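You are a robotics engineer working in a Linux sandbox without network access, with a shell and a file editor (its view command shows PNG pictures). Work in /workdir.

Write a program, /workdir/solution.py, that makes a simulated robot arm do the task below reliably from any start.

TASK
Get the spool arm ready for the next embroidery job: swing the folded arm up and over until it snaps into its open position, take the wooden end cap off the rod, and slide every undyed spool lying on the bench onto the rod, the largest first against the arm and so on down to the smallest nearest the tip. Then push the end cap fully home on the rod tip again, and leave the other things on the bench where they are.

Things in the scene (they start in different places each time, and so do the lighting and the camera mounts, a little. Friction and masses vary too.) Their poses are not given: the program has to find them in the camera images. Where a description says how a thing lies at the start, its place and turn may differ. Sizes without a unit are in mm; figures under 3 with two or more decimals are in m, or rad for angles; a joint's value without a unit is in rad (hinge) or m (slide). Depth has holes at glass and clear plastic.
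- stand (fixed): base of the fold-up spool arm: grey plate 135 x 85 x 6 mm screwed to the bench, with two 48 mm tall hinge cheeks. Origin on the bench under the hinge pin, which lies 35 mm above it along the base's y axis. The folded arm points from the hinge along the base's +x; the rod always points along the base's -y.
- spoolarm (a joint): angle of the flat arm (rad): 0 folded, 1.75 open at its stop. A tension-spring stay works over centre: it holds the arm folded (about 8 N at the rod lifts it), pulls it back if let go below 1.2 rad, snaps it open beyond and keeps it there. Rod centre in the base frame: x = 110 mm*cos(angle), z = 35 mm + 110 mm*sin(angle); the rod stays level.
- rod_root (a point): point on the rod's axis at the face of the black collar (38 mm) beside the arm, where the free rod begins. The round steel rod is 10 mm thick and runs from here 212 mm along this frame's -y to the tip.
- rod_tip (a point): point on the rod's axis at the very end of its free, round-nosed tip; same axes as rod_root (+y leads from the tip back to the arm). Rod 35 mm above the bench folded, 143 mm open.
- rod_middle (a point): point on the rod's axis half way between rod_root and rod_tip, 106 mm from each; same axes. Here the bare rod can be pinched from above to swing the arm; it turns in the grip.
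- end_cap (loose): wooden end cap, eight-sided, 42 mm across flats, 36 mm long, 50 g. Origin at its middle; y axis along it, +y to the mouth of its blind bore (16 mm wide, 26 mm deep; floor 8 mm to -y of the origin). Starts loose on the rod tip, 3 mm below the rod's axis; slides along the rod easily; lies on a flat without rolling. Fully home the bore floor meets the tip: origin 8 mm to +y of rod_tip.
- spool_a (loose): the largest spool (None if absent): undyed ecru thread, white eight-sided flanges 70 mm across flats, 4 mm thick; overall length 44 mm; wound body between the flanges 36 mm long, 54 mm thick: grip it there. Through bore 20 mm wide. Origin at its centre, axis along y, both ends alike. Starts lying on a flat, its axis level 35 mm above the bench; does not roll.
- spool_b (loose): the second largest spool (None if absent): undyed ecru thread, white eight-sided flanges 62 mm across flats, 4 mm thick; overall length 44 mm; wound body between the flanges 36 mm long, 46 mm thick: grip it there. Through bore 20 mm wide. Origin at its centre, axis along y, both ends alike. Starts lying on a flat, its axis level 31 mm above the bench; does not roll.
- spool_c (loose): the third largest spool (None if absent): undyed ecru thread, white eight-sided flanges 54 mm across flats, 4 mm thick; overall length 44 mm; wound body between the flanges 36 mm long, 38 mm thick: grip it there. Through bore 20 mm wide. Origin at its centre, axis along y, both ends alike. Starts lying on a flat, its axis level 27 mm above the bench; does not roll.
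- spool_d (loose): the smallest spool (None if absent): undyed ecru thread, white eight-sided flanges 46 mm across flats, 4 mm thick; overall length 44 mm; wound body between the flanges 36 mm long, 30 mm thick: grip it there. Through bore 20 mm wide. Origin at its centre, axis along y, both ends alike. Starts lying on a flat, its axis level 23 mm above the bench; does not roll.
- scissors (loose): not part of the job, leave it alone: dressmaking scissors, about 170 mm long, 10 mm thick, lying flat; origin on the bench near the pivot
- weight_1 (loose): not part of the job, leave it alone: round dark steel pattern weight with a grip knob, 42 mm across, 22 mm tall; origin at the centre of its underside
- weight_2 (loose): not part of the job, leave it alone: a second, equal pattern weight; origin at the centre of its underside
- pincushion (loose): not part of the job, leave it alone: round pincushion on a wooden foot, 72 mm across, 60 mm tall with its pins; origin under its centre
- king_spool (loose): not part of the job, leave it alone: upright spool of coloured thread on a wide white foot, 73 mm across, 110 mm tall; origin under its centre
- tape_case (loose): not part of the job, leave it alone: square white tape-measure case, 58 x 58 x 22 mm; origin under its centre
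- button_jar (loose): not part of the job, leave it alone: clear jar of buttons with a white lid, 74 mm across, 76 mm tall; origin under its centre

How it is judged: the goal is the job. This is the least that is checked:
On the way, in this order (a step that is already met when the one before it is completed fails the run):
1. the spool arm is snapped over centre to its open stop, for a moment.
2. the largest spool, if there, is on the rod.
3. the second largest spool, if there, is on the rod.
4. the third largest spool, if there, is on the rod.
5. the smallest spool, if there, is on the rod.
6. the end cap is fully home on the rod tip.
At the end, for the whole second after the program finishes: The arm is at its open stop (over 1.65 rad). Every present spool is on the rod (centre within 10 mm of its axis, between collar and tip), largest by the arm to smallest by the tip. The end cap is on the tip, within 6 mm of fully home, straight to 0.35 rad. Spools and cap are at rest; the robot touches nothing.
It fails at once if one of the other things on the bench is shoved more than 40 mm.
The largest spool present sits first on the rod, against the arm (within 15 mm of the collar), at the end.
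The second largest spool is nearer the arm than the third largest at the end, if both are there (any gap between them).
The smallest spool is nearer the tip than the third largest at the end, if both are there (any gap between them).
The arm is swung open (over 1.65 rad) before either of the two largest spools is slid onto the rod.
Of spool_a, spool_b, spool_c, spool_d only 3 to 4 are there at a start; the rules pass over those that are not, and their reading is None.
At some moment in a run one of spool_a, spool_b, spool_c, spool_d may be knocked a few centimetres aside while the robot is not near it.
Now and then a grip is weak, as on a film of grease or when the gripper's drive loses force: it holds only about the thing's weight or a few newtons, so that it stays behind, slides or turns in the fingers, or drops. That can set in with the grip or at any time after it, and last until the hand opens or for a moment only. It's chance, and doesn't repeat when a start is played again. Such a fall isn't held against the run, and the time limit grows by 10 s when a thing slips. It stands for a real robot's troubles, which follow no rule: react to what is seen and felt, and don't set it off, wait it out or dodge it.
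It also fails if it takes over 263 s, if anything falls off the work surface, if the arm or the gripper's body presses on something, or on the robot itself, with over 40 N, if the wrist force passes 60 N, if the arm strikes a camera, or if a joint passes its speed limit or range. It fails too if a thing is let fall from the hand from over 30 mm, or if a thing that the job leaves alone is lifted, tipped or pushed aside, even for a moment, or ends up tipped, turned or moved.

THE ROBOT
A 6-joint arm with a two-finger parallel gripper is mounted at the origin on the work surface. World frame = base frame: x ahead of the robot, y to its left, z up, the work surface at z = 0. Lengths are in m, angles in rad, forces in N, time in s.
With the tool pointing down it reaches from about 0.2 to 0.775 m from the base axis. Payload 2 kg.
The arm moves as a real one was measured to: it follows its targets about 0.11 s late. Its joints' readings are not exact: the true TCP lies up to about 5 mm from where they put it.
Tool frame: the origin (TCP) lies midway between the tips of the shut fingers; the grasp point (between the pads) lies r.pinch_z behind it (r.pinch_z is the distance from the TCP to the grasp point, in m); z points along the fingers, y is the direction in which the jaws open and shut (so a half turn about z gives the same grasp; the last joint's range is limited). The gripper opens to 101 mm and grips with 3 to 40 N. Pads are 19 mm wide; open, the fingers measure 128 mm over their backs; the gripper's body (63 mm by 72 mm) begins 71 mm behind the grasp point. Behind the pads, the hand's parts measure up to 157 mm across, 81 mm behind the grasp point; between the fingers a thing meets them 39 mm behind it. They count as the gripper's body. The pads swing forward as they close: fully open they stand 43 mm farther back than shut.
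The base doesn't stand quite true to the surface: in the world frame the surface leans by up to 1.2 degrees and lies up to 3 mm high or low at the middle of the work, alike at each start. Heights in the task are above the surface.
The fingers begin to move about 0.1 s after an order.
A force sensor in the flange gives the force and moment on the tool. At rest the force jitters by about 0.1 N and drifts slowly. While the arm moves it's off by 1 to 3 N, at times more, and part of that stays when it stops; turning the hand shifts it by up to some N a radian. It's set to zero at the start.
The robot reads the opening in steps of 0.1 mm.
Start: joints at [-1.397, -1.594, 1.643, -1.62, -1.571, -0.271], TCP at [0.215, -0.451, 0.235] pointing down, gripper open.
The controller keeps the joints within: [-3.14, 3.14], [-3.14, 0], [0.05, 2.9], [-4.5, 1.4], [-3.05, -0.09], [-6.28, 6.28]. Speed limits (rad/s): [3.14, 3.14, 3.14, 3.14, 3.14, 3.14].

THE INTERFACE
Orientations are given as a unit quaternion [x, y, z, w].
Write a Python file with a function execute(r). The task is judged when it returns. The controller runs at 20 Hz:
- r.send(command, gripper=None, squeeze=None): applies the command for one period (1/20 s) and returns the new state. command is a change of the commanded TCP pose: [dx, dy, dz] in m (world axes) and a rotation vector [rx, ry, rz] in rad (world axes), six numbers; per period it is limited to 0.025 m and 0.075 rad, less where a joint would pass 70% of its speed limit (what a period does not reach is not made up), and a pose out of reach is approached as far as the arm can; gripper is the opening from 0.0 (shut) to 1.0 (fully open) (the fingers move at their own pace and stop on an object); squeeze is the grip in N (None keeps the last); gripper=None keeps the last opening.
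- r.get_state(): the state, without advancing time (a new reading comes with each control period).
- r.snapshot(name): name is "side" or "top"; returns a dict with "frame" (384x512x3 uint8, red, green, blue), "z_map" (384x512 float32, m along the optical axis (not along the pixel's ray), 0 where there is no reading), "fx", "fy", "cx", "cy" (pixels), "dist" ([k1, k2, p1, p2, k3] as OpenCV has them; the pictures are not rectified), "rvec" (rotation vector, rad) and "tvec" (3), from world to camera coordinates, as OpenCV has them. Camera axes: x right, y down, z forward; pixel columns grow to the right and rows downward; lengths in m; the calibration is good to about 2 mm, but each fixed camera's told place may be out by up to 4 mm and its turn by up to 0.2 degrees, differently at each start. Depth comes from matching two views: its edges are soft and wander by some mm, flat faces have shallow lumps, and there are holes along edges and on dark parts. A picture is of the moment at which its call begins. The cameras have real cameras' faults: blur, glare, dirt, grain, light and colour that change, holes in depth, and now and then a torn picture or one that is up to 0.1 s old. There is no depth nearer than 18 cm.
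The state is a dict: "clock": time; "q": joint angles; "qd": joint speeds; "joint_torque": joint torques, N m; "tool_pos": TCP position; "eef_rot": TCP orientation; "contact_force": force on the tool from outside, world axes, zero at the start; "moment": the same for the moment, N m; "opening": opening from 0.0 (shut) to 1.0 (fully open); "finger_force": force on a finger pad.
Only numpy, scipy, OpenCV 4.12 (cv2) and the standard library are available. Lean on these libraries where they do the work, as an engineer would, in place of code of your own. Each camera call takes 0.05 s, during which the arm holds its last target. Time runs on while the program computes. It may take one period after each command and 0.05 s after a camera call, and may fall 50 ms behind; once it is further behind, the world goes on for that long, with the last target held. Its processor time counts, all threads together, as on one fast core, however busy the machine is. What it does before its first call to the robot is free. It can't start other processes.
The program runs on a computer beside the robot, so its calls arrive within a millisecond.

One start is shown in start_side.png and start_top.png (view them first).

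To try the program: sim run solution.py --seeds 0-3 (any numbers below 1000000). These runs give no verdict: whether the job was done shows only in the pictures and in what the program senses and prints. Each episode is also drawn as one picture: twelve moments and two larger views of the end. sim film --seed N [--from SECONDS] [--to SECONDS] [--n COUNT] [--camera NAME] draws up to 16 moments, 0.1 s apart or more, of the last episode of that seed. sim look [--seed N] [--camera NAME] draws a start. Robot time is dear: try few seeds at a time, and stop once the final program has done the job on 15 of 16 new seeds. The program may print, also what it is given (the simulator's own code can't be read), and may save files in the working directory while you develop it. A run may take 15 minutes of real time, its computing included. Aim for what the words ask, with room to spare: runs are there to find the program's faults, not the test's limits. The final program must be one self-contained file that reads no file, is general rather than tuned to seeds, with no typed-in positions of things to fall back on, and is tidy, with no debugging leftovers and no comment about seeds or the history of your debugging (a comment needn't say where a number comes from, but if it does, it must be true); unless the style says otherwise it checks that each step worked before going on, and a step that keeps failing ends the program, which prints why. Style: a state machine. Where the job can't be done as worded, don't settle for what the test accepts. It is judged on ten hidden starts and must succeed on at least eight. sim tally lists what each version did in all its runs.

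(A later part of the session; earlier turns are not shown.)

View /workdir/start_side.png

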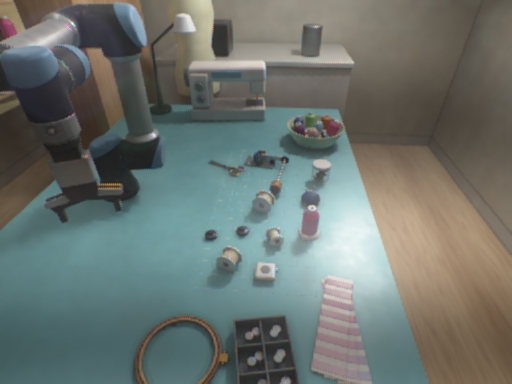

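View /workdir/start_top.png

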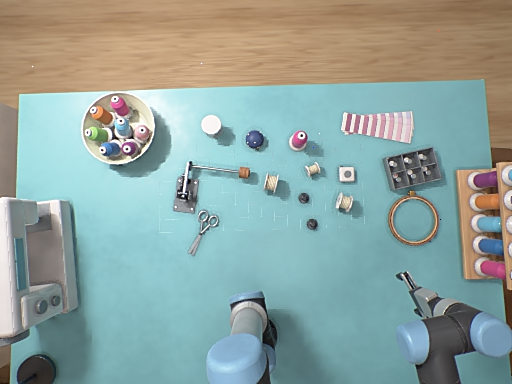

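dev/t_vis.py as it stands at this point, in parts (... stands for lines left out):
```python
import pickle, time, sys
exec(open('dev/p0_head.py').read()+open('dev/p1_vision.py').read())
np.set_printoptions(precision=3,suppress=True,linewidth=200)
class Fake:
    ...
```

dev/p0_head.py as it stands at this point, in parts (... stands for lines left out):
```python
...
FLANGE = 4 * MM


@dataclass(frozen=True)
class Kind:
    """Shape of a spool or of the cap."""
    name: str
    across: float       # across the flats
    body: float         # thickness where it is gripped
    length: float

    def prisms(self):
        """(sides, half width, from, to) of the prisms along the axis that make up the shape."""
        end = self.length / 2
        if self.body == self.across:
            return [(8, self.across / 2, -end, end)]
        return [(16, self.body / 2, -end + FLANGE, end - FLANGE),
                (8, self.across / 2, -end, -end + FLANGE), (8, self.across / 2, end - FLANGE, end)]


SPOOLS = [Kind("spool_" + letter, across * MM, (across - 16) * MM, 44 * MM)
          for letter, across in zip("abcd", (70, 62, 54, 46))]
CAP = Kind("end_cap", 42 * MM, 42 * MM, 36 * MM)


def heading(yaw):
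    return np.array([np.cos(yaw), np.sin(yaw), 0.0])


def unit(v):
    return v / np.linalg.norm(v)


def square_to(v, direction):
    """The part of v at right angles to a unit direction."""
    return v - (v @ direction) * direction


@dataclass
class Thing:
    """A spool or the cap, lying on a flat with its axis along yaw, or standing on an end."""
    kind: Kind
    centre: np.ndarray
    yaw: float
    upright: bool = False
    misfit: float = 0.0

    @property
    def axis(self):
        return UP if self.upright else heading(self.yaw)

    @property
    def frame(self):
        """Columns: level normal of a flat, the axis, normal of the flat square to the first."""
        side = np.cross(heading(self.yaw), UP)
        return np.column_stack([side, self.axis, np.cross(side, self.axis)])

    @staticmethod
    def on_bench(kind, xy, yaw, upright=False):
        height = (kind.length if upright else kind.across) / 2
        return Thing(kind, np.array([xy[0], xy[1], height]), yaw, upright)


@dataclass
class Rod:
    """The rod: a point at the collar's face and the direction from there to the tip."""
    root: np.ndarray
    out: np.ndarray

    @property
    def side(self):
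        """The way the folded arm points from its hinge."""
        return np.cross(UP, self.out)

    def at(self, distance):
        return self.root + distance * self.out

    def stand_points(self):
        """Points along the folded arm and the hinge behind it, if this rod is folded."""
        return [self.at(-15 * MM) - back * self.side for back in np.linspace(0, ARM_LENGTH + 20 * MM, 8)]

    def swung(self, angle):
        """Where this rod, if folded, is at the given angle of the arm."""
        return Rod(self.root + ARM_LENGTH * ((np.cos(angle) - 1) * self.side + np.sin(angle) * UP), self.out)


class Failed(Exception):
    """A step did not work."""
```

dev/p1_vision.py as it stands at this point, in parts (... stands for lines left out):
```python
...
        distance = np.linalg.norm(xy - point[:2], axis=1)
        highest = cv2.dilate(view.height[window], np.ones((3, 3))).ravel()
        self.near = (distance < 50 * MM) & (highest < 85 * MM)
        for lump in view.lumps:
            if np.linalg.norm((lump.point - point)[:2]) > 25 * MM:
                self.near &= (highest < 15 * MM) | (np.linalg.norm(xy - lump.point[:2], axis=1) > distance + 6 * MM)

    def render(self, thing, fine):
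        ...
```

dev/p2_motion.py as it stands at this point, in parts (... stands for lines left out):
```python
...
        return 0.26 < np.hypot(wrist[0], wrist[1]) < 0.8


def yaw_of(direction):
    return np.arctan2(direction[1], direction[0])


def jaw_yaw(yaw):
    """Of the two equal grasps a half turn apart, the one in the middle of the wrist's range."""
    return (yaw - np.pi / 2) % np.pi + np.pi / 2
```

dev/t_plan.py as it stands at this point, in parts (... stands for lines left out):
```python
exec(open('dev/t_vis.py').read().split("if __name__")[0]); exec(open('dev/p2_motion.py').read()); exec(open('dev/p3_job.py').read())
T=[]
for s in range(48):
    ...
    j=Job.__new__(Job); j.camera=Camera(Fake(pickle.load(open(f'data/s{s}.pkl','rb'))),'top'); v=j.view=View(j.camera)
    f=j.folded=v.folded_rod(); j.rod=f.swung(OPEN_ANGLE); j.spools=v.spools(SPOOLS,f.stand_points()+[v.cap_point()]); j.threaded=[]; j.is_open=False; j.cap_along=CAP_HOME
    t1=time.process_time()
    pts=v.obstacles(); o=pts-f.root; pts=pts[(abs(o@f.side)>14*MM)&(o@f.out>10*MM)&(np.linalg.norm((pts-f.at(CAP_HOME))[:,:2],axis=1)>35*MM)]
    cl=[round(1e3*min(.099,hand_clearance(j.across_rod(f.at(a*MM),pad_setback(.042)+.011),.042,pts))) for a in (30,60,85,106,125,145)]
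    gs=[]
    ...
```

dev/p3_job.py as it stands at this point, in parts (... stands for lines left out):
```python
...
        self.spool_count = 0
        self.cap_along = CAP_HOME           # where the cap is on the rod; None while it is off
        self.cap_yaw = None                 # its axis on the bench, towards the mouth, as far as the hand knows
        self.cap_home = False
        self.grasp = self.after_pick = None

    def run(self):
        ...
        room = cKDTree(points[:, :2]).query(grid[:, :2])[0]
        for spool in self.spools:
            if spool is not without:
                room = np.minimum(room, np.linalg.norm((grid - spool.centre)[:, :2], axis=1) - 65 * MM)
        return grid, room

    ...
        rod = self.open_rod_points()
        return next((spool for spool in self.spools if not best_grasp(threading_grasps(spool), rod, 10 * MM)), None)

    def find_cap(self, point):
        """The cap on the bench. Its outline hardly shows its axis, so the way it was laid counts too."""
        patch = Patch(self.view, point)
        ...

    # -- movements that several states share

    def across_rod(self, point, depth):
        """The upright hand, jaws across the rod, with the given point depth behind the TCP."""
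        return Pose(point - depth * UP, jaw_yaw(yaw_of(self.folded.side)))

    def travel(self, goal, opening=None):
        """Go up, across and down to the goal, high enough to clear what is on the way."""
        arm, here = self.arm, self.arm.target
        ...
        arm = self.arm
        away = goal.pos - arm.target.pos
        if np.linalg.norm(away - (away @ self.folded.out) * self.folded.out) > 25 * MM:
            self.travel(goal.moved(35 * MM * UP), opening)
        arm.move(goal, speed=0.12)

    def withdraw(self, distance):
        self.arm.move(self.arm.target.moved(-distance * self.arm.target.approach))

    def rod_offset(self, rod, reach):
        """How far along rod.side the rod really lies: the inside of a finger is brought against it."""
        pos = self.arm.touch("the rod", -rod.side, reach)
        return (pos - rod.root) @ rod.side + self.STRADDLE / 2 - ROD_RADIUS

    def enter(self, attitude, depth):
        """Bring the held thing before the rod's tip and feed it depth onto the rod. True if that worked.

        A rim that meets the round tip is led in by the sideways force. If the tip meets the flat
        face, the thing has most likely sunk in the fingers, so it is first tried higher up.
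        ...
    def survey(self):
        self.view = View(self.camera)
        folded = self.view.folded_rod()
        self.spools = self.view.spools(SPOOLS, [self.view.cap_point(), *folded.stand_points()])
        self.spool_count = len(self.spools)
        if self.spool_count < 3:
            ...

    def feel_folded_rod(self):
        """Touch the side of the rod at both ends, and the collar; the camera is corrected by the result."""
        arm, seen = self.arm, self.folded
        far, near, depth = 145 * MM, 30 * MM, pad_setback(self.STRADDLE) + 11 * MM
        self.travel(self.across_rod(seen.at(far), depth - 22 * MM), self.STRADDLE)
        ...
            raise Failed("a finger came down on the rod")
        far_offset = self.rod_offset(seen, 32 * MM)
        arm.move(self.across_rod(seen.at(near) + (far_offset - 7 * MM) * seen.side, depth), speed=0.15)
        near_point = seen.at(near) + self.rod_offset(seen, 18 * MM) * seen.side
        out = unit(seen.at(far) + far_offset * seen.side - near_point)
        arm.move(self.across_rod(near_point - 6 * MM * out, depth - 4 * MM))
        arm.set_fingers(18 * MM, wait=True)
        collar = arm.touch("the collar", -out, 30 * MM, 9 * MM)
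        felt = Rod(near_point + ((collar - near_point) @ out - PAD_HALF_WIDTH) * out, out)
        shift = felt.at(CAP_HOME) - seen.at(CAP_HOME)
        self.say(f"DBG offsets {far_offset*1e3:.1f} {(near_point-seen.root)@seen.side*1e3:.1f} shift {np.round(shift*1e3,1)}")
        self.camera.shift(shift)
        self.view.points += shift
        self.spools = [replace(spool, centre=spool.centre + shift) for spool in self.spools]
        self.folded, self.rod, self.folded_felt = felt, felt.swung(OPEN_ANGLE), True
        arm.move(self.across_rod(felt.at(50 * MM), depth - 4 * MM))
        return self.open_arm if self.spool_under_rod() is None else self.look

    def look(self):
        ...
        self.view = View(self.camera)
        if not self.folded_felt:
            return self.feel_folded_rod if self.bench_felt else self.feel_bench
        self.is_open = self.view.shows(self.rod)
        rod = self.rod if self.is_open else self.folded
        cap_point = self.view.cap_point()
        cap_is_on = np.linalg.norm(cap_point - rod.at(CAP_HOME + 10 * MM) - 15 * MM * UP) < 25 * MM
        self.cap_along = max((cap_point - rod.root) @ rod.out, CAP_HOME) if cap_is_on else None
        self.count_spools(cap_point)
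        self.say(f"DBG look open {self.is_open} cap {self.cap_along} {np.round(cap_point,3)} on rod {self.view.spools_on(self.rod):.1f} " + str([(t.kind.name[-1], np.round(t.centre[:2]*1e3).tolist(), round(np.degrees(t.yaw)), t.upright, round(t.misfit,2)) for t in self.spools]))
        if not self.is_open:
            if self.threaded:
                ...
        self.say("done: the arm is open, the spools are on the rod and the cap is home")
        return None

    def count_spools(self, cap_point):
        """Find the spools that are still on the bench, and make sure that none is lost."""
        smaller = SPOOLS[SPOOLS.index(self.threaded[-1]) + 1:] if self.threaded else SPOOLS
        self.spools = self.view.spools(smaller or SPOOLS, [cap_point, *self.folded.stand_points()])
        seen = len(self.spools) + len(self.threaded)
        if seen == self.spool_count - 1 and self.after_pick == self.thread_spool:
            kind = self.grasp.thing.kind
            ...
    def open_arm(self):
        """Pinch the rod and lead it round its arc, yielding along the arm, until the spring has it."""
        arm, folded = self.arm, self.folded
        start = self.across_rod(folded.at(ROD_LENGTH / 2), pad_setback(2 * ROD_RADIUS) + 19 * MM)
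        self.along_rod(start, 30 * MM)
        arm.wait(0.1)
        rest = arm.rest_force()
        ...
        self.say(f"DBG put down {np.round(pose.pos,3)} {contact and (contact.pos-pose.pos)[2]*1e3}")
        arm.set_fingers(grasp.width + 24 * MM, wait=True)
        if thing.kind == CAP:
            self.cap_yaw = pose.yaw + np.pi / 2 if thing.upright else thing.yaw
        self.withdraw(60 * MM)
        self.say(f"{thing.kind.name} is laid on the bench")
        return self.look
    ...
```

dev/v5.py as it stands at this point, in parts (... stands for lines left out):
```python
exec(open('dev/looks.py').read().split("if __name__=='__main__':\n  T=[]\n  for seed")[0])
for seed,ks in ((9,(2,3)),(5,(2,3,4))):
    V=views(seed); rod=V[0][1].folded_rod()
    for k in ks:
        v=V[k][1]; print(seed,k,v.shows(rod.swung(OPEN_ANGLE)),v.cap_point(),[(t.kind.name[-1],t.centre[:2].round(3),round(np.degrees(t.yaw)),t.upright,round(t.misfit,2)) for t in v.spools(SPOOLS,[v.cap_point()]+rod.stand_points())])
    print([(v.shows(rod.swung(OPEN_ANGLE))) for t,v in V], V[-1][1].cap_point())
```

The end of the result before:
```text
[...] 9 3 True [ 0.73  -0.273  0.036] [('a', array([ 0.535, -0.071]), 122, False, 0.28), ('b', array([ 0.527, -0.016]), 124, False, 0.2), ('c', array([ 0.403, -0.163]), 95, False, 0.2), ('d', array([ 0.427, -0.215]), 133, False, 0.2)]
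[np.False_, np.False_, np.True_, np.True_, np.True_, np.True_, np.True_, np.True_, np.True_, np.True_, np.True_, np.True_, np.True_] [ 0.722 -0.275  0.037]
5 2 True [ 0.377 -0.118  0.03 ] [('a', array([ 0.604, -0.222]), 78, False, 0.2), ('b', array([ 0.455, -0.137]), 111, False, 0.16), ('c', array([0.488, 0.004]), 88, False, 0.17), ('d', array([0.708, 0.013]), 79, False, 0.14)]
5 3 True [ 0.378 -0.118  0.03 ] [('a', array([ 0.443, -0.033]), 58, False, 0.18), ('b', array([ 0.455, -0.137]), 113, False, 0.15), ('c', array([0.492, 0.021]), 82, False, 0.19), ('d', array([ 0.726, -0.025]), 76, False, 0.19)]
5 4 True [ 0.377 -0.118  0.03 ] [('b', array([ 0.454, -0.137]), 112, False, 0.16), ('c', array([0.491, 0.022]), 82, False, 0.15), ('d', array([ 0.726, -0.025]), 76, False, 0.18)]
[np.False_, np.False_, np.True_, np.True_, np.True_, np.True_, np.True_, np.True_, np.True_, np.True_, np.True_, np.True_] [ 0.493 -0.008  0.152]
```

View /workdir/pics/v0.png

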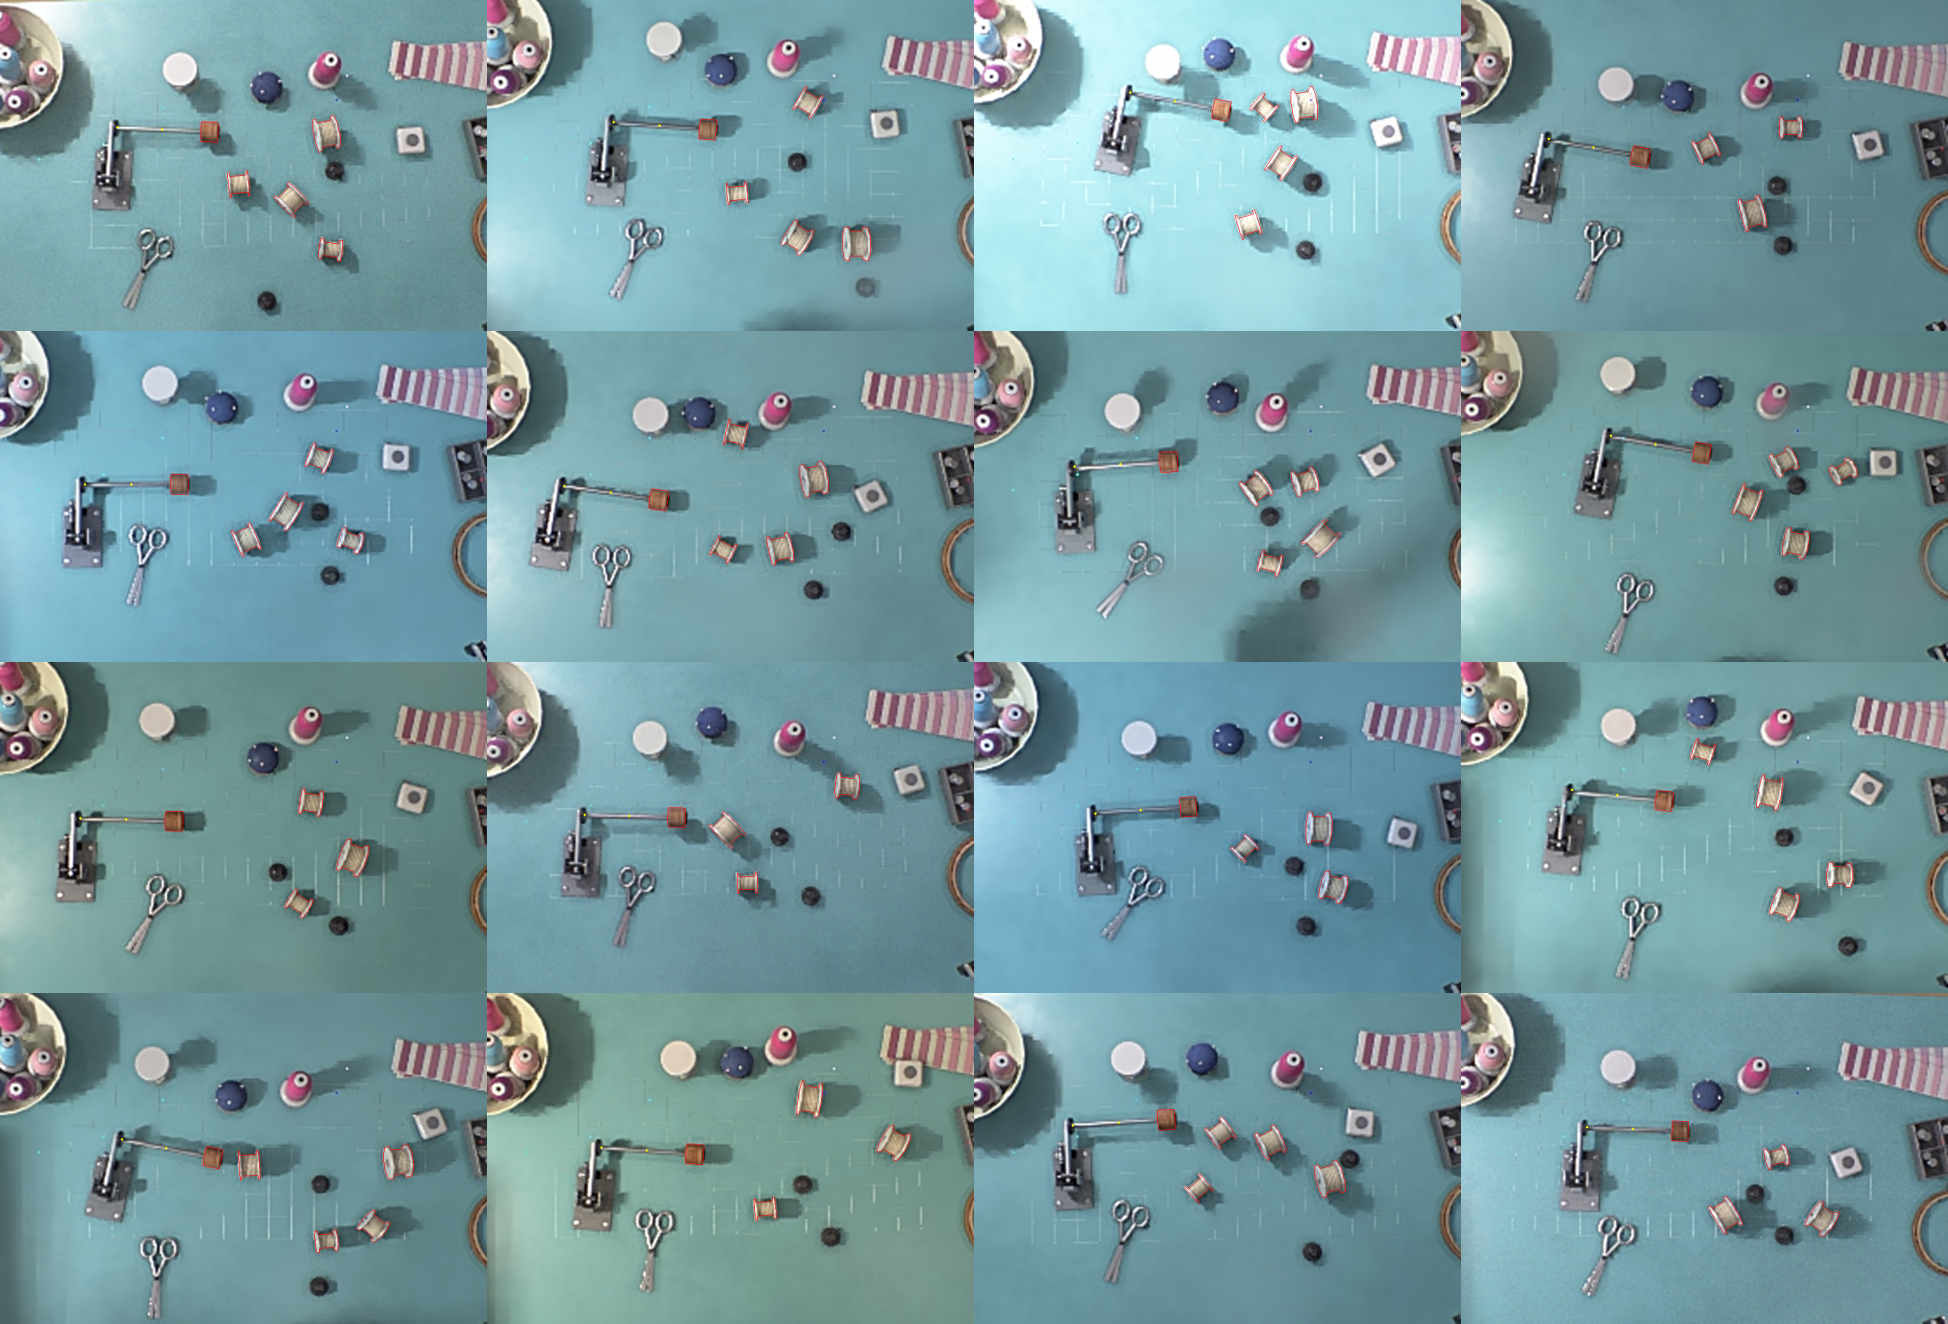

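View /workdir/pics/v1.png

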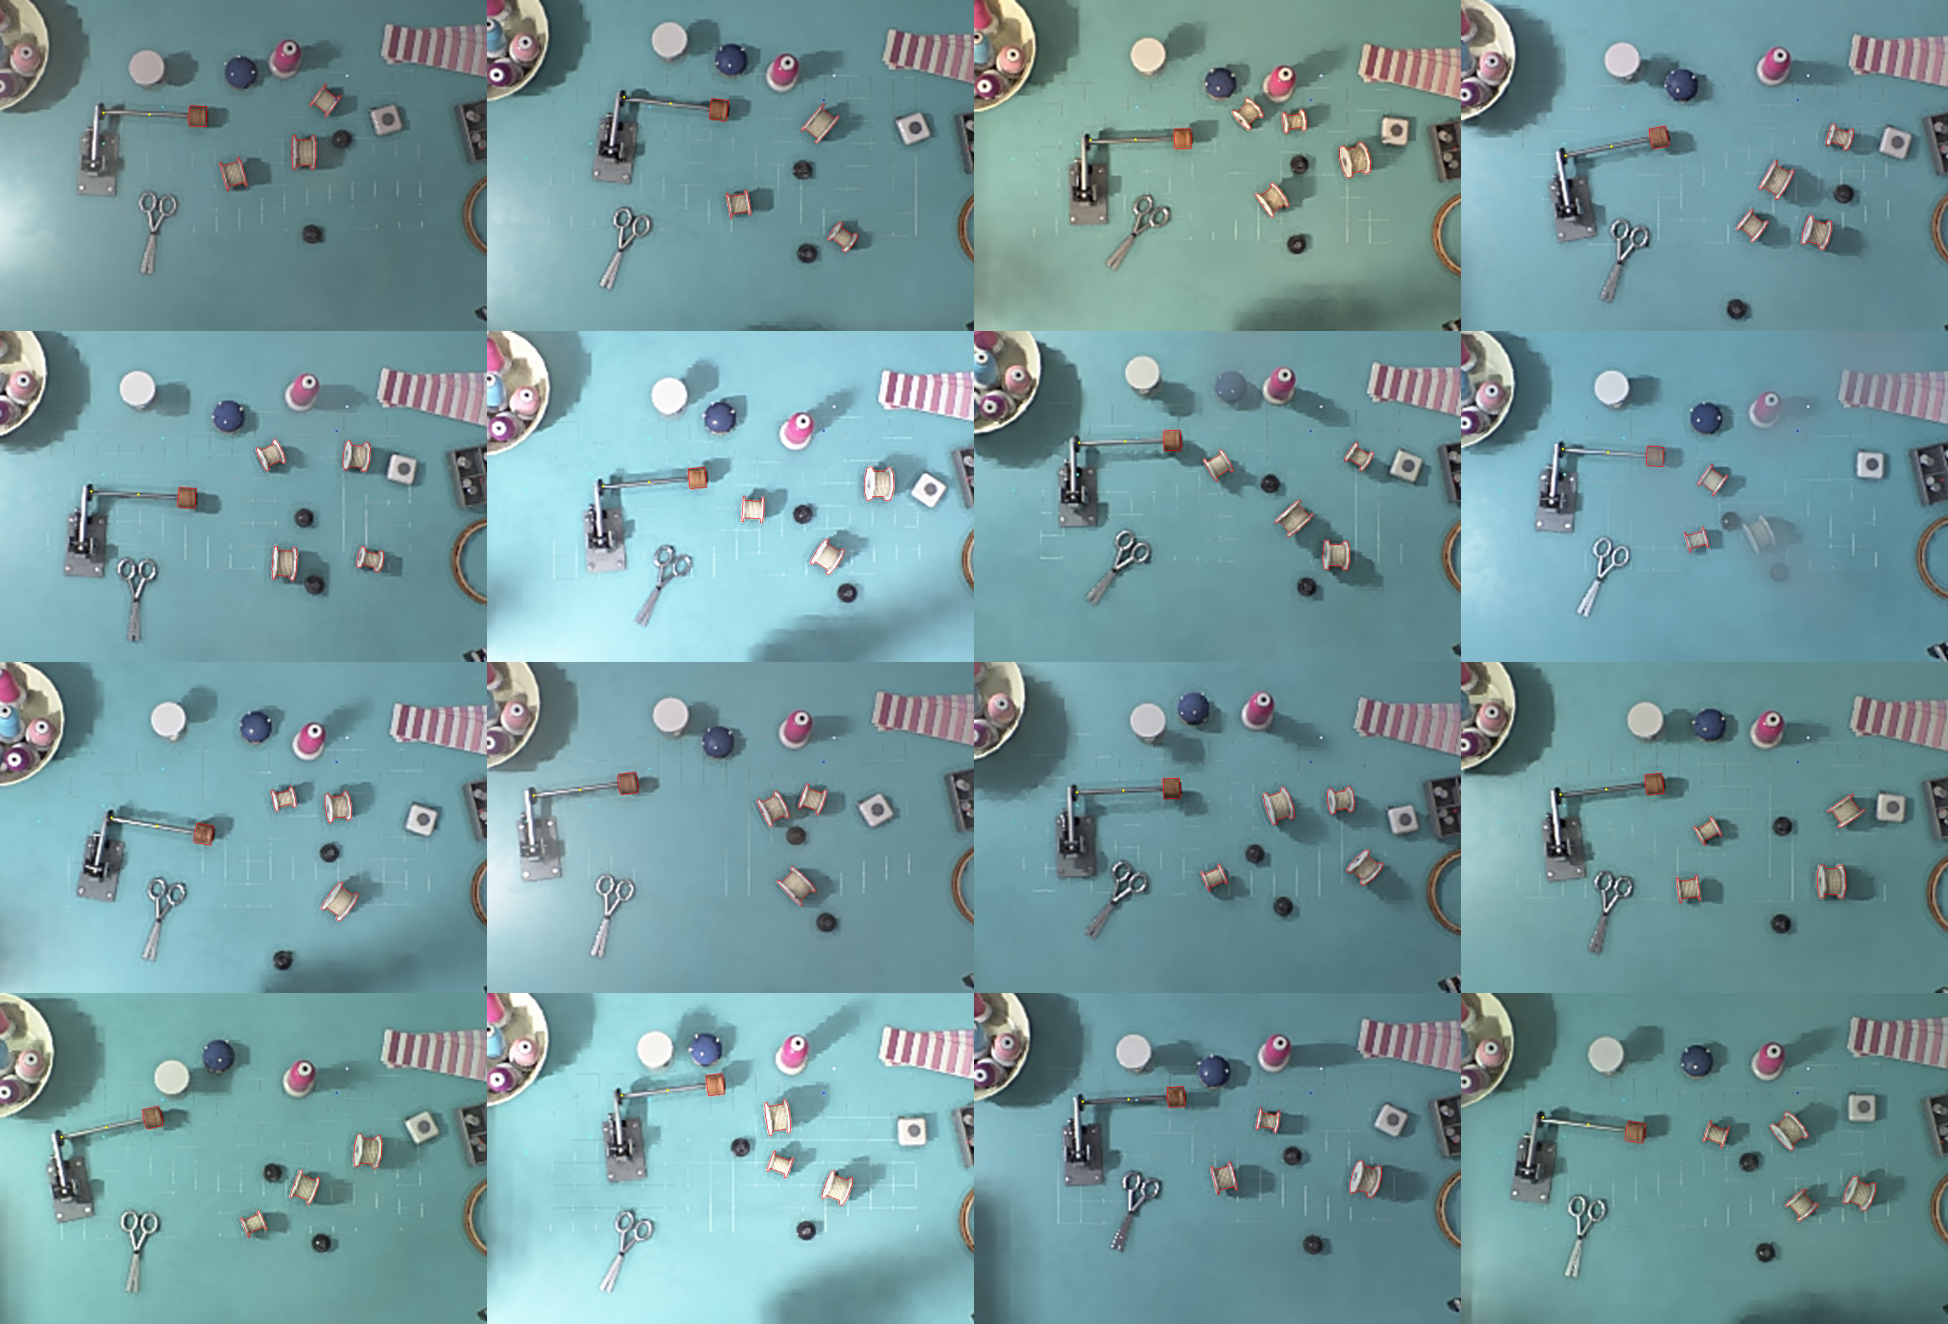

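```bash
cd /workdir; export OMP_NUM_THREADS=1 OPENBLAS_NUM_THREADS=1; python3 - <<'E'
exec(open('dev/ed.py').read())
s=open('dev/p1_vision.py').read()
s=s[:s.index("@dataclass\nclass Lump")]+'''@dataclass
class Lump:
    """Something compact that stands on the bench and is no bluer or much darker than the bench round it."""
    point: np.ndarray
    top: float
    redness: float      # red / green


class View:
    """One look at the bench from above. Depth finds things; colour, which dirt and glare wash out, assists."""

    def __init__(self, camera):
        self.camera = camera
        self.colour, points = camera.capture(5)
        holes = np.isnan(points[..., 2])
        self.height = np.nan_to_num(points[..., 2]).astype(np.float32)
        self.height[holes] = cv2.dilate(self.height, np.ones((3, 3)))[holes]
        self.points = camera.at_height(camera.rays, self.height)
        red, green, blue = np.moveaxis(self.colour + 5, 2, 0)
        bench_red, bench_green, bench_blue = np.moveaxis(cv2.medianBlur(self.colour.astype(np.uint8), 51) + 5.0, 2, 0)
        self.redness = red / green
        self.clutter = self._find_clutter(bench_red / bench_green)
        self.cores, self.lumps = [], []
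        for point, top, redness, warmth, brightness in self._find_cores(
                self.redness, green / blue * bench_blue / bench_green, red / bench_red):
            self.cores.append(point)
            if 29 * MM < top < 70 * MM and warmth > 0.95 and brightness > 0.7:
                self.lumps.append(Lump(point, top, redness))

    def _find_clutter(self, bench_redness):
        """Mask of what stands on the bench, or is too flat for depth but not of the bench's hue."""
        off_hue = cv2.blur(self.redness, (3, 3)) > bench_redness + np.maximum((1 - bench_redness) / 2, 0.07)
        nearby = (self.points[..., 0] > 0.15) & (np.abs(self.points[..., 1]) < 0.6) & (self.height < 0.22)
        return nearby & (self.height > -0.02) & (off_hue | (cv2.blur(self.height, (3, 3)) > 7 * MM))

    def _find_cores(self, *images):
        """For each compact raised patch, even under the open rod: its middle, height and value in the images."""
        without_rod = cv2.morphologyEx(self.height, cv2.MORPH_OPEN, np.ones((7, 7)))
        height = np.where(cv2.dilate(self.height, np.ones((3, 3))) > 0.11, without_rod, self.height)
        mask = (height > 24 * MM) & (height < 85 * MM)
        solid = ndimage.binary_fill_holes(mask & in_reach(self.points))     # a standing spool shows its bore
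        radius = cv2.GaussianBlur(cv2.distanceTransform(solid.astype(np.uint8), cv2.DIST_L2, 5), (0, 0), 1.0)
        from_middle = np.hypot(*np.ogrid[-9:10, -9:10])
        while radius.max() > 1.9:
            row, col = np.unravel_index(np.argmax(radius), radius.shape)
            size = radius[row, col]
            cv2.circle(radius, (int(col), int(row)), int(size) + 6, 0.0, -1)
            window = np.s_[row - 9:row + 10, col - 9:col + 10]
            core, whole = (mask[window] & (from_middle <= reach) for reach in (size, size + 2.5))
            if core.any():
                point = self.camera.at_height(self.camera.rays[window][whole], height[window][whole]).mean(0)
                yield point, *(np.median(image[window][core]) for image in (height, *images))

    def lumps_off(self, keep_off):
        return [lump for lump in self.lumps if all(level_distance(lump.point, p) > 32 * MM for p in keep_off)]

    def spools(self, kinds, keep_off):
        """Those of the given spools that are on the bench, largest first, none near keep_off points."""
        rows, taken = [], []
        for lump in self.lumps_off(keep_off):
            patch = Patch(self, lump.point)
            matches = patch.match_on_bench(kinds, lump.point)
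            best = best_of(matches)
            is_new = all(level_distance(best.centre, centre) > 30 * MM for centre in taken)
            if is_new and lump.redness < 1.22 and patch.height_error(best) < 11 * MM:
                rows.append(matches)
                taken.append(best.centre)
        if not rows:
            return []
        pairs = zip(*optimize.linear_sum_assignment([[t.misfit for t in row] for row in rows]))
        return sorted((rows[i][j] for i, j in pairs), key=lambda spool: -spool.kind.across)

    def cap_point(self, laid_at, keep_off):
        """Where the cap is on the bench: where it was laid, or else at the reddest lump."""
        lumps = self.lumps_off(keep_off)
        if laid_at is not None:
            lumps = [lump for lump in lumps if level_distance(lump.point, laid_at) < 22 * MM] or lumps
        if not lumps:
            raise Failed("the end cap is not to be seen")
        return max(lumps, key=lambda lump: lump.redness).point

    def _line_from(self, point):
        """Level vector from the point to the middle of a rod that ends there at its folded height, or None."""
        offsets = self.points[np.abs(self.height - HINGE_HEIGHT) < 12 * MM][:, :2] - point[:2]
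        distance = np.linalg.norm(offsets, axis=1)
        offsets = offsets[(distance > 35 * MM) & (distance < CAP_HOME - 15 * MM)]
        best, middle = 16, None
        for yaw in np.radians(np.arange(360)):
            along, aside = offsets @ heading(yaw)[:2], offsets @ heading(yaw + np.pi / 2)[:2]
            on_line = (along > 0) & (np.abs(aside) < 7 * MM)
            covered = len(np.unique(along[on_line] // (8 * MM))) + 0.005 * on_line.sum()
            if covered > best:
                best, middle = covered, np.append(offsets[on_line].mean(0), 0)
        return middle

    def folded_rod(self):
        """The folded rod, placed by the cap on its tip: the reddest lump that has a rod leading to it."""
        for lump in sorted(self.lumps, key=lambda lump: -lump.redness):
            line = self._line_from(lump.point) if 44 * MM < lump.top < 60 * MM else None
            if line is None:
                continue
            cap = Thing(CAP, np.append(lump.point[:2], HINGE_HEIGHT - CAP_SAG), yaw_of(line))
            centre = Patch(self, lump.point).refine(cap, fixed_yaw=True).centre
            out = unit((centre - lump.point - line) * [1, 1, 0])
            rod = Rod(centre + CAP_SAG * UP - CAP_HOME * out, out)
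            arm = self.points[self.height > 25 * MM]
            if all(np.linalg.norm((arm - point)[:, :2], axis=1).min() < 15 * MM for point in rod.stand_points()[:6]):
                return rod
        raise Failed("the folded spool arm is not to be seen")

    def _over(self, rod, least, most):
        """How far along the open rod the points lie that are seen up there, from least to most beside it."""
        offset = self.points[self.height > 0.115] - rod.root
        beside, along = np.abs(offset @ rod.side), offset @ rod.out
        return along[(beside >= least) & (beside < most) & (along > -30 * MM) & (along < ROD_LENGTH + 35 * MM)]

    def shows_open(self, rod):
        return len(self._over(rod, 0.0, 25 * MM)) > 25

    def spools_on(self, rod):
        """How many spools the open rod carries, from the length over which it looks thick."""
        counts = np.histogram(self._over(rod, 11 * MM, 30 * MM), np.arange(0, ROD_LENGTH, 4 * MM))[0]
        return np.count_nonzero(counts) * 4 * MM / SPOOLS[0].length

    def cap_along(self, rod):
        """How far from the collar the middle of the cap is on the open rod, or None if it is off."""
        along = self._over(rod, 11 * MM, 25 * MM)
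        if np.count_nonzero(along > CAP_HOME) < 8:
            return None
        return max(CAP_HOME, np.percentile(along[along > CAP_HOME], 90) - CAP.length / 2)

    def obstacles(self, without=None):
        """Points on top of whatever is on or over the bench, but for the given thing."""
        points = self.points[self.clutter]
        if without is not None:
            local = np.abs((points - without.centre) @ without.frame)
            size = np.array([without.kind.across, without.kind.length, without.kind.across]) / 2
            points = points[np.any(local > size + 9 * MM, axis=1)]
        points[:, 2] = np.maximum(points[:, 2], 10 * MM)
        return points


'''
s=sub(s,'''        for lump in view.lumps:
            if np.linalg.norm((lump.point - point)[:2]) > 25 * MM:
                self.near &= (highest < 15 * MM) | (np.linalg.norm(xy - lump.point[:2], axis=1) > distance + 6 * MM)''','''        for core in view.cores:
            if level_distance(core, point) > 25 * MM:
                self.near &= (highest < 15 * MM) | (np.linalg.norm(xy - core[:2], axis=1) > distance + 6 * MM)''')
open('dev/p1_vision.py','w').write(s)

s=open('dev/p0_head.py').read()
s=sub(s,'''def square_to(''','''def yaw_of(direction):
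    return np.arctan2(direction[1], direction[0])


def level_distance(a, b):
    return np.linalg.norm((a - b)[..., :2], axis=-1)


def square_to(''')
open('dev/p0_head.py','w').write(s)
s=open('dev/p2_motion.py').read()
s=sub(s,'''def yaw_of(direction):
    return np.arctan2(direction[1], direction[0])


''','')
open('dev/p2_motion.py','w').write(s)

s=open('dev/p3_job.py').read()
s=sub(s,"np.linalg.norm((grid - spool.centre)[:, :2], axis=1) - 65","level_distance(grid, spool.centre) - 65")
s=sub(s,"[self.view.cap_point(), *folded.stand_points()])","[folded.at(CAP_HOME), *folded.stand_points()])")
s=between(s,"        self.is_open = self.view.shows",'        self.say(f"DBG look','''        self.is_open = self.view.shows_open(self.rod)
        self.cap_along = self.view.cap_along(self.rod) if self.is_open else CAP_HOME
        cap_is_on = self.cap_along is not None
        keep_off = self.folded.stand_points()
        if not cap_is_on:
            cap_point = self.view.cap_point(self.cap_laid_at, keep_off)
            keep_off.append(cap_point)
        elif not self.is_open:
            keep_off.append(self.folded.at(CAP_HOME))
        self.count_spools(keep_off)
''')
s=sub(s,"{np.round(cap_point,3)}","{np.round(keep_off[-1],3)}")
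s=sub(s,"def count_spools(self, cap_point)","def count_spools(self, keep_off)")
s=sub(s,"[cap_point, *self.folded.stand_points()])\n        seen","keep_off)\n        seen")
s=sub(s,"        self.cap_home = False\n","        self.cap_laid_at = None\n        self.cap_home = False\n")
s=sub(s,"            self.cap_yaw = pose.yaw + np.pi / 2 if thing.upright else thing.yaw\n","            self.cap_laid_at, self.cap_yaw = spot, pose.yaw + np.pi / 2 if thing.upright else thing.yaw\n")
s=between(s,"    def across_rod","    def travel",'''    def across_rod(self, point, depth, lean=0.0):
        """The hand with its jaws across the rod and the point depth behind the TCP, leaning to the hinge."""
        yaw = jaw_yaw(yaw_of(self.folded.side))
        roll = lean * np.sign(heading(yaw) @ self.folded.side)
        return Pose(point, yaw, 0.0, -roll).holding(point, behind(depth))

''')
s=sub(s,'''    def find_cap(''','''    def lean_for_folded_rod(self):
        """The least lean that keeps the hand well off whatever stands beside the folded rod."""
        rod, points = self.folded, self.view.obstacles()
        offset = points - rod.root
        points = points[(np.abs(offset @ rod.side) > 28 * MM) & (offset @ rod.out > 10 * MM) & (points[:, 2] > 20 * MM)]
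        depth = pad_setback(self.STRADDLE) + 13 * MM

        def room(lean):
            return min(hand_clearance(self.across_rod(rod.at(along), depth, lean), self.STRADDLE, points)
                       for along in np.linspace(20 * MM, 145 * MM, 8))

        self.dbg = [round(min(99, room(l) * 1e3)) for l in np.radians([0, 10, 20])]
        return max(np.radians([0, 10, 20]), key=lambda lean: min(room(lean), 18 * MM) - lean * MM)

    def find_cap(''')
s=between(s,"    def rod_offset","    def enter",'''    def rod_offset(self, rod, reach):
        """How far along rod.side the rod really lies: the inside of a finger is brought against it."""
        pos = self.arm.touch("the rod", -rod.side, reach)
        jaws = self.arm.target.rotation.apply([0, 1, 0])
        jaws *= np.sign(jaws @ rod.side)
        return ((pos - rod.root) @ jaws + self.STRADDLE / 2 - ROD_RADIUS) / (jaws @ rod.side)

''')
s=between(s,"        arm, seen = self.arm, self.folded","        near_point = seen",'''        arm, seen, lean = self.arm, self.folded, self.lean_for_folded_rod()
        far, near, depth = 145 * MM, 30 * MM, pad_setback(self.STRADDLE) + 13 * MM
        start = self.across_rod(seen.at(far), depth - 24 * MM, lean)
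        self.travel(start.moved(-50 * MM * start.approach), self.STRADDLE)
        arm.move(start, speed=0.12)
        if arm.probe(start.approach, 24 * MM, 15 * MM):
            raise Failed("a finger came down on the rod")
        far_offset = self.rod_offset(seen, 34 * MM)
        arm.move(self.across_rod(seen.at(near) + (far_offset - 7 * MM) * seen.side, depth, lean), speed=0.15)
''')
s=sub(s,"arm.move(self.across_rod(near_point - 6 * MM * out, depth - 4 * MM))","arm.move(self.across_rod(near_point - 6 * MM * out, depth - 6 * MM, lean))")
s=sub(s,"arm.move(self.across_rod(felt.at(50 * MM), depth - 4 * MM))\n        return self.open_arm if self.spool_under_rod() is None else self.look",
"""arm.move(self.across_rod(felt.at(50 * MM), depth - 6 * MM, lean))
        if self.spool_under_rod() is None:
            return self.open_arm
        self.withdraw(70 * MM)
        return self.look""")
s=sub(s,"        start = self.across_rod(folded.at(ROD_LENGTH / 2), pad_setback(2 * ROD_RADIUS) + 19 * MM)\n","        start = self.across_rod(folded.at(ROD_LENGTH / 2), 18 * MM, self.lean_for_folded_rod())\n")
s=sub(s,"            self.travel(goal.moved(35 * MM * UP), opening)","            self.travel(goal.moved(-60 * MM * goal.approach), opening)")
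s=sub(s,'DBG offsets','DBG lean {np.degrees(lean):.0f} {self.dbg} offsets')
open('dev/p3_job.py','w').write(s)
s=open('dev/t_plan.py').read()
s=sub(s,"[v.cap_point()]","[f.at(CAP_HOME)]")
s=between(s,"    pts=v.obstacles()","    gs=[]","    lean=j.lean_for_folded_rod(); cl=(round(np.degrees(lean)),j.dbg, (j.across_rod(f.root,0,.3).approach@f.side).round(2), f.root.round(3).tolist(),len(v.lumps))\n")
s=between(s,",'capred","\n    if s>=16",")")
open('dev/t_plan.py','w').write(s)
s=open('dev/v5.py').read()
s=s[:s.index("    for k in ks")]+'''    o=rod.swung(OPEN_ANGLE)
    for k,(t,v) in enumerate(V):
        c=v.cap_along(o); ko=rod.stand_points(); ko.append(v.cap_point(None,ko) if c is None else rod.at(CAP_HOME))
        print(seed,k,v.shows_open(o),c,round(v.spools_on(o),1),ko[-1],[(t.kind.name[-1],round(np.degrees(t.yaw)),t.upright,round(t.misfit,2)) for t in v.spools(SPOOLS,ko)])
'''
open('dev/v5.py','w').write(s)
E
python3 dev/t_plan.py; python3 dev/v5.py
```

```text
0 0.52s (10, [18, 24, 29], np.float64(0.3), [0.654, 0.19, 0.035], 6) ['a 0.19 r0/22', 'b 0.12 r0/20', 'c 0.20 r0/21', 'd 0.13 r0/52'] under None
1 0.53s (20, [10, 16, 22], np.float64(0.3), [0.664, 0.276, 0.035], 6) ['a 0.17 r0/26', 'b 0.19 r0/20', 'c 0.15 r0/23', 'd 0.17 r0/20'] under None
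2 0.51s (0, [62, 55, 50], np.float64(0.3), [0.632, 0.355, 0.035], 5) ['a 0.16 r0/26', 'b 0.18 r0/20', 'c 0.14 r0/24', 'd 0.13 r0/22'] under None
3 0.52s (20, [0, 0, 4], np.float64(0.3), [0.681, 0.218, 0.035], 6) ['a 0.15 r0/33', 'b 0.14 r0/21', 'c 0.15 r0/22', 'd 0.14 r0/21'] under None
4 0.37s (0, [59, 52, 47], np.float64(0.3), [0.576, 0.32, 0.035], 4) ['a 0.21 r0/22', 'b 0.13 r0/30', 'c 0.19 r0/16'] under None
5 0.52s (0, [30, 29, 31], np.float64(0.3), [0.642, 0.184, 0.035], 6) ['a 0.19 r0/19', 'b 0.15 r0/23', 'c 0.14 r0/59', 'd 0.14 r0/18'] under spool_c
6 0.41s (0, [59, 52, 46], np.float64(0.3), [0.591, 0.184, 0.035], 6) ['a 0.25 r0/21', 'c 0.17 r0/20', 'd 0.11 r0/20'] under spool_d
7 0.49s (20, [10, 15, 21], np.float64(0.3), [0.661, 0.236, 0.035], 6) ['a 0.19 r0/33', 'b 0.17 r0/32', 'c 0.14 r0/13', 'd 0.13 r0/22'] under None
8 0.50s (20, [9, 15, 21], np.float64(0.3), [0.659, 0.288, 0.035], 6) ['a 0.20 r0/21', 'b 0.17 r0/69', 'c 0.14 r0/23', 'd 0.13 r0/15'] under None
9 0.49s (0, [63, 55, 50], np.float64(0.3), [0.637, 0.198, 0.035], 6) ['a 0.20 r0/24', 'b 0.16 r0/26', 'c 0.17 r0/22', 'd 0.18 r0/21'] under spool_b
10 0.51s (0, [58, 50, 45], np.float64(0.3), [0.661, 0.27, 0.035], 6) ['a 0.17 r0/26', 'b 0.19 r0/21', 'c 0.13 r0/35', 'd 0.11 r0/21'] under None
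11 0.51s (0, [59, 51, 46], np.float64(0.3), [0.556, 0.376, 0.035], 5) ['a 0.24 r0/31', 'b 0.19 r0/21', 'c 0.14 r0/27', 'd 0.14 r0/21'] under None
12 0.37s (0, [57, 50, 45], np.float64(0.3), [0.535, 0.398, 0.035], 4) ['a 0.17 r0/62', 'b 0.15 r0/20', 'd 0.14 r0/22'] under None
13 0.50s (0, [57, 51, 45], np.float64(0.3), [0.647, 0.223, 0.035], 6) ['a 0.21 r0/25', 'b 0.13 r0/20', 'c 0.16 r10/14', 'd 0.23 r0/21'] under None
14 0.49s (20, [2, 3, 9], np.float64(0.3), [0.639, 0.235, 0.035], 5) ['a 0.18 r0/33', 'b 0.13 r0/20', 'c 0.12 r0/42', 'd 0.15 r0/21'] under None
15 0.51s (0, [58, 51, 45], np.float64(0.3), [0.647, 0.245, 0.035], 6) ['a 0.15 r0/21', 'b 0.13 r0/21', 'c 0.16 r0/72', 'd 0.12 r0/21'] under spool_c
16 0.48s (0, [35, 41, 46], np.float64(0.3), [0.664, 0.249, 0.035], 5) ['a 0.22 r0/24', 'b 0.16 r0/26', 'c 0.11 r0/53', 'd 0.18 r0/20'] under None
17 0.47s (0, [57, 50, 44], np.float64(0.3), [0.639, 0.239, 0.035], 5) ['a 0.13 r0/25', 'b 0.16 r0/22', 'c 0.12 r0/36', 'd 0.13 r0/82'] under None
18 0.53s (0, [0, 0, 0], np.float64(0.3), [0.697, 0.173, 0.035], 6) ['a 0.19 r0/21', 'b 0.13 r0/26', 'c 0.17 r0/80', 'd 0.15 r0/16'] under None
19 0.38s (0, [47, 53, 48], np.float64(0.3), [0.628, 0.294, 0.035], 4) ['a 0.19 r0/25', 'c 0.13 r0/23', 'd 0.12 r0/34'] under None
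20 0.51s (0, [57, 51, 45], np.float64(0.3), [0.575, 0.289, 0.035], 6) ['a 0.20 r0/28', 'b 0.14 r0/53', 'c 0.18 r0/22', 'd 0.17 r0/20'] under None
21 0.50s (0, [60, 54, 49], np.float64(0.3), [0.603, 0.305, 0.035], 5) ['a 0.18 r0/22', 'b 0.16 r0/20', 'c 0.17 r0/16', 'd 0.13 r0/62'] under None
22 0.51s (10, [17, 23, 28], np.float64(0.3), [0.628, 0.283, 0.035], 6) ['a 0.21 r0/26', 'b 0.19 r0/13', 'c 0.16 r0/21', 'd 0.13 r0/21'] under None
23 0.63s (0, [41, 46, 48], np.float64(0.3), [0.677, 0.171, 0.035], 7) ['a 0.18 r0/28', 'b 0.19 r0/21', 'c 0.28 r-10/10', 'd 0.12 r0/21'] under None
24 0.41s (0, [64, 58, 52], np.float64(0.3), [0.574, 0.343, 0.035], 4) ['a 0.21 r0/24', 'c 0.12 r0/21', 'd 0.12 r0/45'] under None
25 0.40s (0, [63, 55, 49], np.float64(0.3), [0.578, 0.282, 0.035], 4) ['a 0.14 r0/33', 'c 0.18 r0/21', 'd 0.16 r0/21'] under None
26 0.38s (0, [59, 53, 47], np.float64(0.3), [0.578, 0.24, 0.035], 4) ['a 0.19 r0/25', 'b 0.17 r0/21', 'd 0.16 r0/23'] under None
27 0.50s (0, [53, 53, 48], np.float64(0.3), [0.623, 0.267, 0.035], 6) ['a 0.19 r0/26', 'b 0.20 r0/24', 'c 0.18 r0/22', 'd 0.10 r0/15'] under None
28 0.48s (0, [60, 53, 48], np.float64(0.3), [0.613, 0.247, 0.035], 6) ['a 0.15 r0/23', 'b 0.18 r0/40', 'c 0.15 r0/22', 'd 0.14 r0/22'] under None
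29 0.40s (0, [56, 49, 43], np.float64(0.3), [0.593, 0.261, 0.035], 4) ['a 0.16 r0/26', 'b 0.16 r0/19', 'd 0.12 r0/21'] under None
30 0.50s (0, [39, 44, 51], np.float64(0.3), [0.651, 0.271, 0.035], 5) ['a 0.16 r0/25', 'b 0.13 r0/19', 'c 0.12 r0/21', 'd 0.17 r0/21'] under None
31 0.36s (0, [35, 41, 47], np.float64(0.3), [0.643, 0.208, 0.035], 4) ['a 0.18 r0/33', 'b 0.18 r0/17', 'd 0.13 r0/22'] under None
32 0.38s (20, [3, 9, 14], np.float64(0.3), [0.662, 0.263, 0.035], 6) ['a 0.27 r0/22', 'b 0.17 r0/71', 'c 0.14 r0/28'] under None
33 0.39s (0, [36, 42, 48], np.float64(0.3), [0.683, 0.205, 0.035], 5) ['a 0.17 r0/27', 'c 0.15 r0/99', 'd 0.13 r0/12'] under None
34 0.48s (0, [64, 57, 52], np.float64(0.3), [0.612, 0.243, 0.035], 6) ['a 0.20 r0/21', 'b 0.19 r0/23', 'c 0.19 r0/16', 'd 0.17 r10/16'] under None
35 0.52s (0, [58, 51, 46], np.float64(0.3), [0.592, 0.266, 0.035], 5) ['a 0.14 r0/30', 'b 0.17 r0/21', 'c 0.16 r0/22', 'd 0.13 r0/21'] under None
36 0.50s (0, [59, 52, 47], np.float64(0.3), [0.561, 0.268, 0.035], 6) ['a 0.15 r0/23', 'b 0.18 r0/24', 'c 0.15 r0/22', 'd 0.14 r0/21'] under None
37 0.41s (0, [58, 51, 46], np.float64(0.3), [0.6, 0.255, 0.035], 5) ['a 0.23 r0/20', 'b 0.14 r0/22', 'c 0.16 r0/80'] under None
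38 0.49s (0, [48, 53, 50], np.float64(0.3), [0.655, 0.285, 0.035], 6) ['a 0.15 r0/33', 'b 0.16 r0/22', 'c 0.15 r0/23', 'd 0.11 r0/21'] under None
39 0.40s (0, [46, 52, 46], np.float64(0.3), [0.668, 0.265, 0.035], 5) ['a 0.29 r0/23', 'c 0.17 r0/23', 'd 0.14 r0/62'] under None
40 0.41s (0, [58, 51, 45], np.float64(0.3), [0.59, 0.264, 0.035], 4) ['a 0.13 r0/25', 'b 0.14 r0/18', 'd 0.17 r0/21'] under None
41 0.39s (0, [56, 49, 44], np.float64(0.3), [0.61, 0.387, 0.035], 4) ['a 0.16 r0/33', 'b 0.17 r0/18', 'c 0.17 r0/22'] under None
42 0.49s (0, [49, 50, 44], np.float64(0.3), [0.615, 0.252, 0.035], 6) ['a 0.16 r0/20', 'b 0.13 r0/17', 'c 0.13 r0/22', 'd 0.13 r0/75'] under None
43 0.49s (0, [49, 54, 49], np.float64(0.3), [0.621, 0.275, 0.035], 5) ['a 0.22 r0/20', 'b 0.15 r0/17', 'c 0.15 r0/58', 'd 0.13 r0/64'] under None
44 0.40s (0, [63, 57, 51], np.float64(0.3), [0.629, 0.36, 0.035], 4) ['a 0.20 r0/26', 'b 0.15 r0/24', 'd 0.12 r0/68'] under None
45 0.40s (20, [0, 0, 4], np.float64(0.3), [0.697, 0.209, 0.035], 5) ['a 0.18 r0/26', 'b 0.17 r0/22', 'd 0.14 r0/21'] under None
46 0.40s (20, [3, 10, 15], np.float64(0.3), [0.668, 0.257, 0.035], 5) ['a 0.20 r0/21', 'b 0.15 r0/26', 'd 0.15 r0/44'] under None
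47 0.51s (0, [58, 56, 51], np.float64(0.3), [0.65, 0.32, 0.035], 5) ['a 0.19 r0/24', 'b 0.17 r0/22', 'c 0.13 r0/23', 'd 0.12 r0/59'] under None
9 0 False None 0.0 [ 0.658 -0.005  0.043] [('a', 44, False, 0.19), ('b', 114, False, 0.16), ('c', 97, False, 0.17), ('d', 132, False, 0.18)]
9 1 False None 0.0 [ 0.657 -0.005  0.043] [('a', 44, False, 0.19), ('b', 114, False, 0.17), ('c', 95, False, 0.19), ('d', 132, False, 0.17)]
9 2 True None 0.1 [ 0.73  -0.275  0.036] [('a', 44, False, 0.2), ('b', 114, False, 0.18), ('c', 96, False, 0.13), ('d', 134, False, 0.31)]
9 3 True None 0.0 [ 0.73  -0.273  0.036] [('a', 122, False, 0.28), ('b', 124, False, 0.2), ('c', 95, False, 0.2), ('d', 133, False, 0.2)]
9 4 True None 1.0 [ 0.73  -0.275  0.036] [('b', 124, False, 0.17), ('c', 97, False, 0.15), ('d', 132, False, 0.31)]
9 5 True None 1.1 [ 0.731 -0.275  0.036] [('b', 127, False, 0.2), ('c', 95, False, 0.15), ('d', 134, False, 0.32)]
9 6 True None 2.2 [ 0.73  -0.275  0.037] [('c', 96, False, 0.12), ('d', 135, False, 0.39)]
9 7 True None 3.0 [ 0.73  -0.274  0.036] [('d', 133, False, 0.26)]
9 8 True None 3.9 [ 0.73  -0.275  0.036] []
9 9 True None 4.0 [ 0.729 -0.276  0.035] []
9 10 True None 4.0 [ 0.726 -0.275  0.037] []
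9 11 True None 4.0 [ 0.724 -0.276  0.036] []
9 12 True None 4.0 [ 0.721 -0.275  0.037] []
5 0 False None 0.0 [ 0.623 -0.018  0.043] [('a', 78, False, 0.2), ('b', 112, False, 0.14), ('c', 88, False, 0.15), ('d', 79, False, 0.15)]
5 1 False None 0.0 [ 0.622 -0.018  0.042] [('a', 79, False, 0.21), ('b', 112, False, 0.16), ('c', 88, False, 0.13), ('d', 79, False, 0.15)]
5 2 True None 0.0 [ 0.376 -0.117  0.03 ] [('a', 78, False, 0.2), ('b', 111, False, 0.16), ('c', 88, False, 0.17), ('d', 79, False, 0.14)]
5 3 True None 0.0 [ 0.377 -0.116  0.03 ] [('a', 58, False, 0.18), ('b', 113, False, 0.15), ('c', 82, False, 0.19), ('d', 76, False, 0.19)]
5 4 True None 1.1 [ 0.377 -0.117  0.03 ] [('b', 112, False, 0.16), ('c', 82, False, 0.15), ('d', 76, False, 0.18)]
5 5 True None 2.1 [ 0.376 -0.118  0.031] [('c', 82, False, 0.16), ('d', 75, False, 0.18)]
5 6 True None 2.1 [ 0.377 -0.118  0.03 ] [('c', 82, False, 0.16), ('d', 75, False, 0.16)]
5 7 True None 3.2 [ 0.376 -0.117  0.029] [('d', 75, False, 0.17)]
5 8 True None 3.1 [ 0.376 -0.117  0.03 ] [('d', 74, False, 0.13)]
5 9 True None 4.2 [ 0.377 -0.117  0.03 ] []
5 10 True None 4.2 [ 0.38  -0.117  0.036] []
5 11 True 0.20407959174796025 4.7 [ 0.623 -0.019  0.035] []
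```

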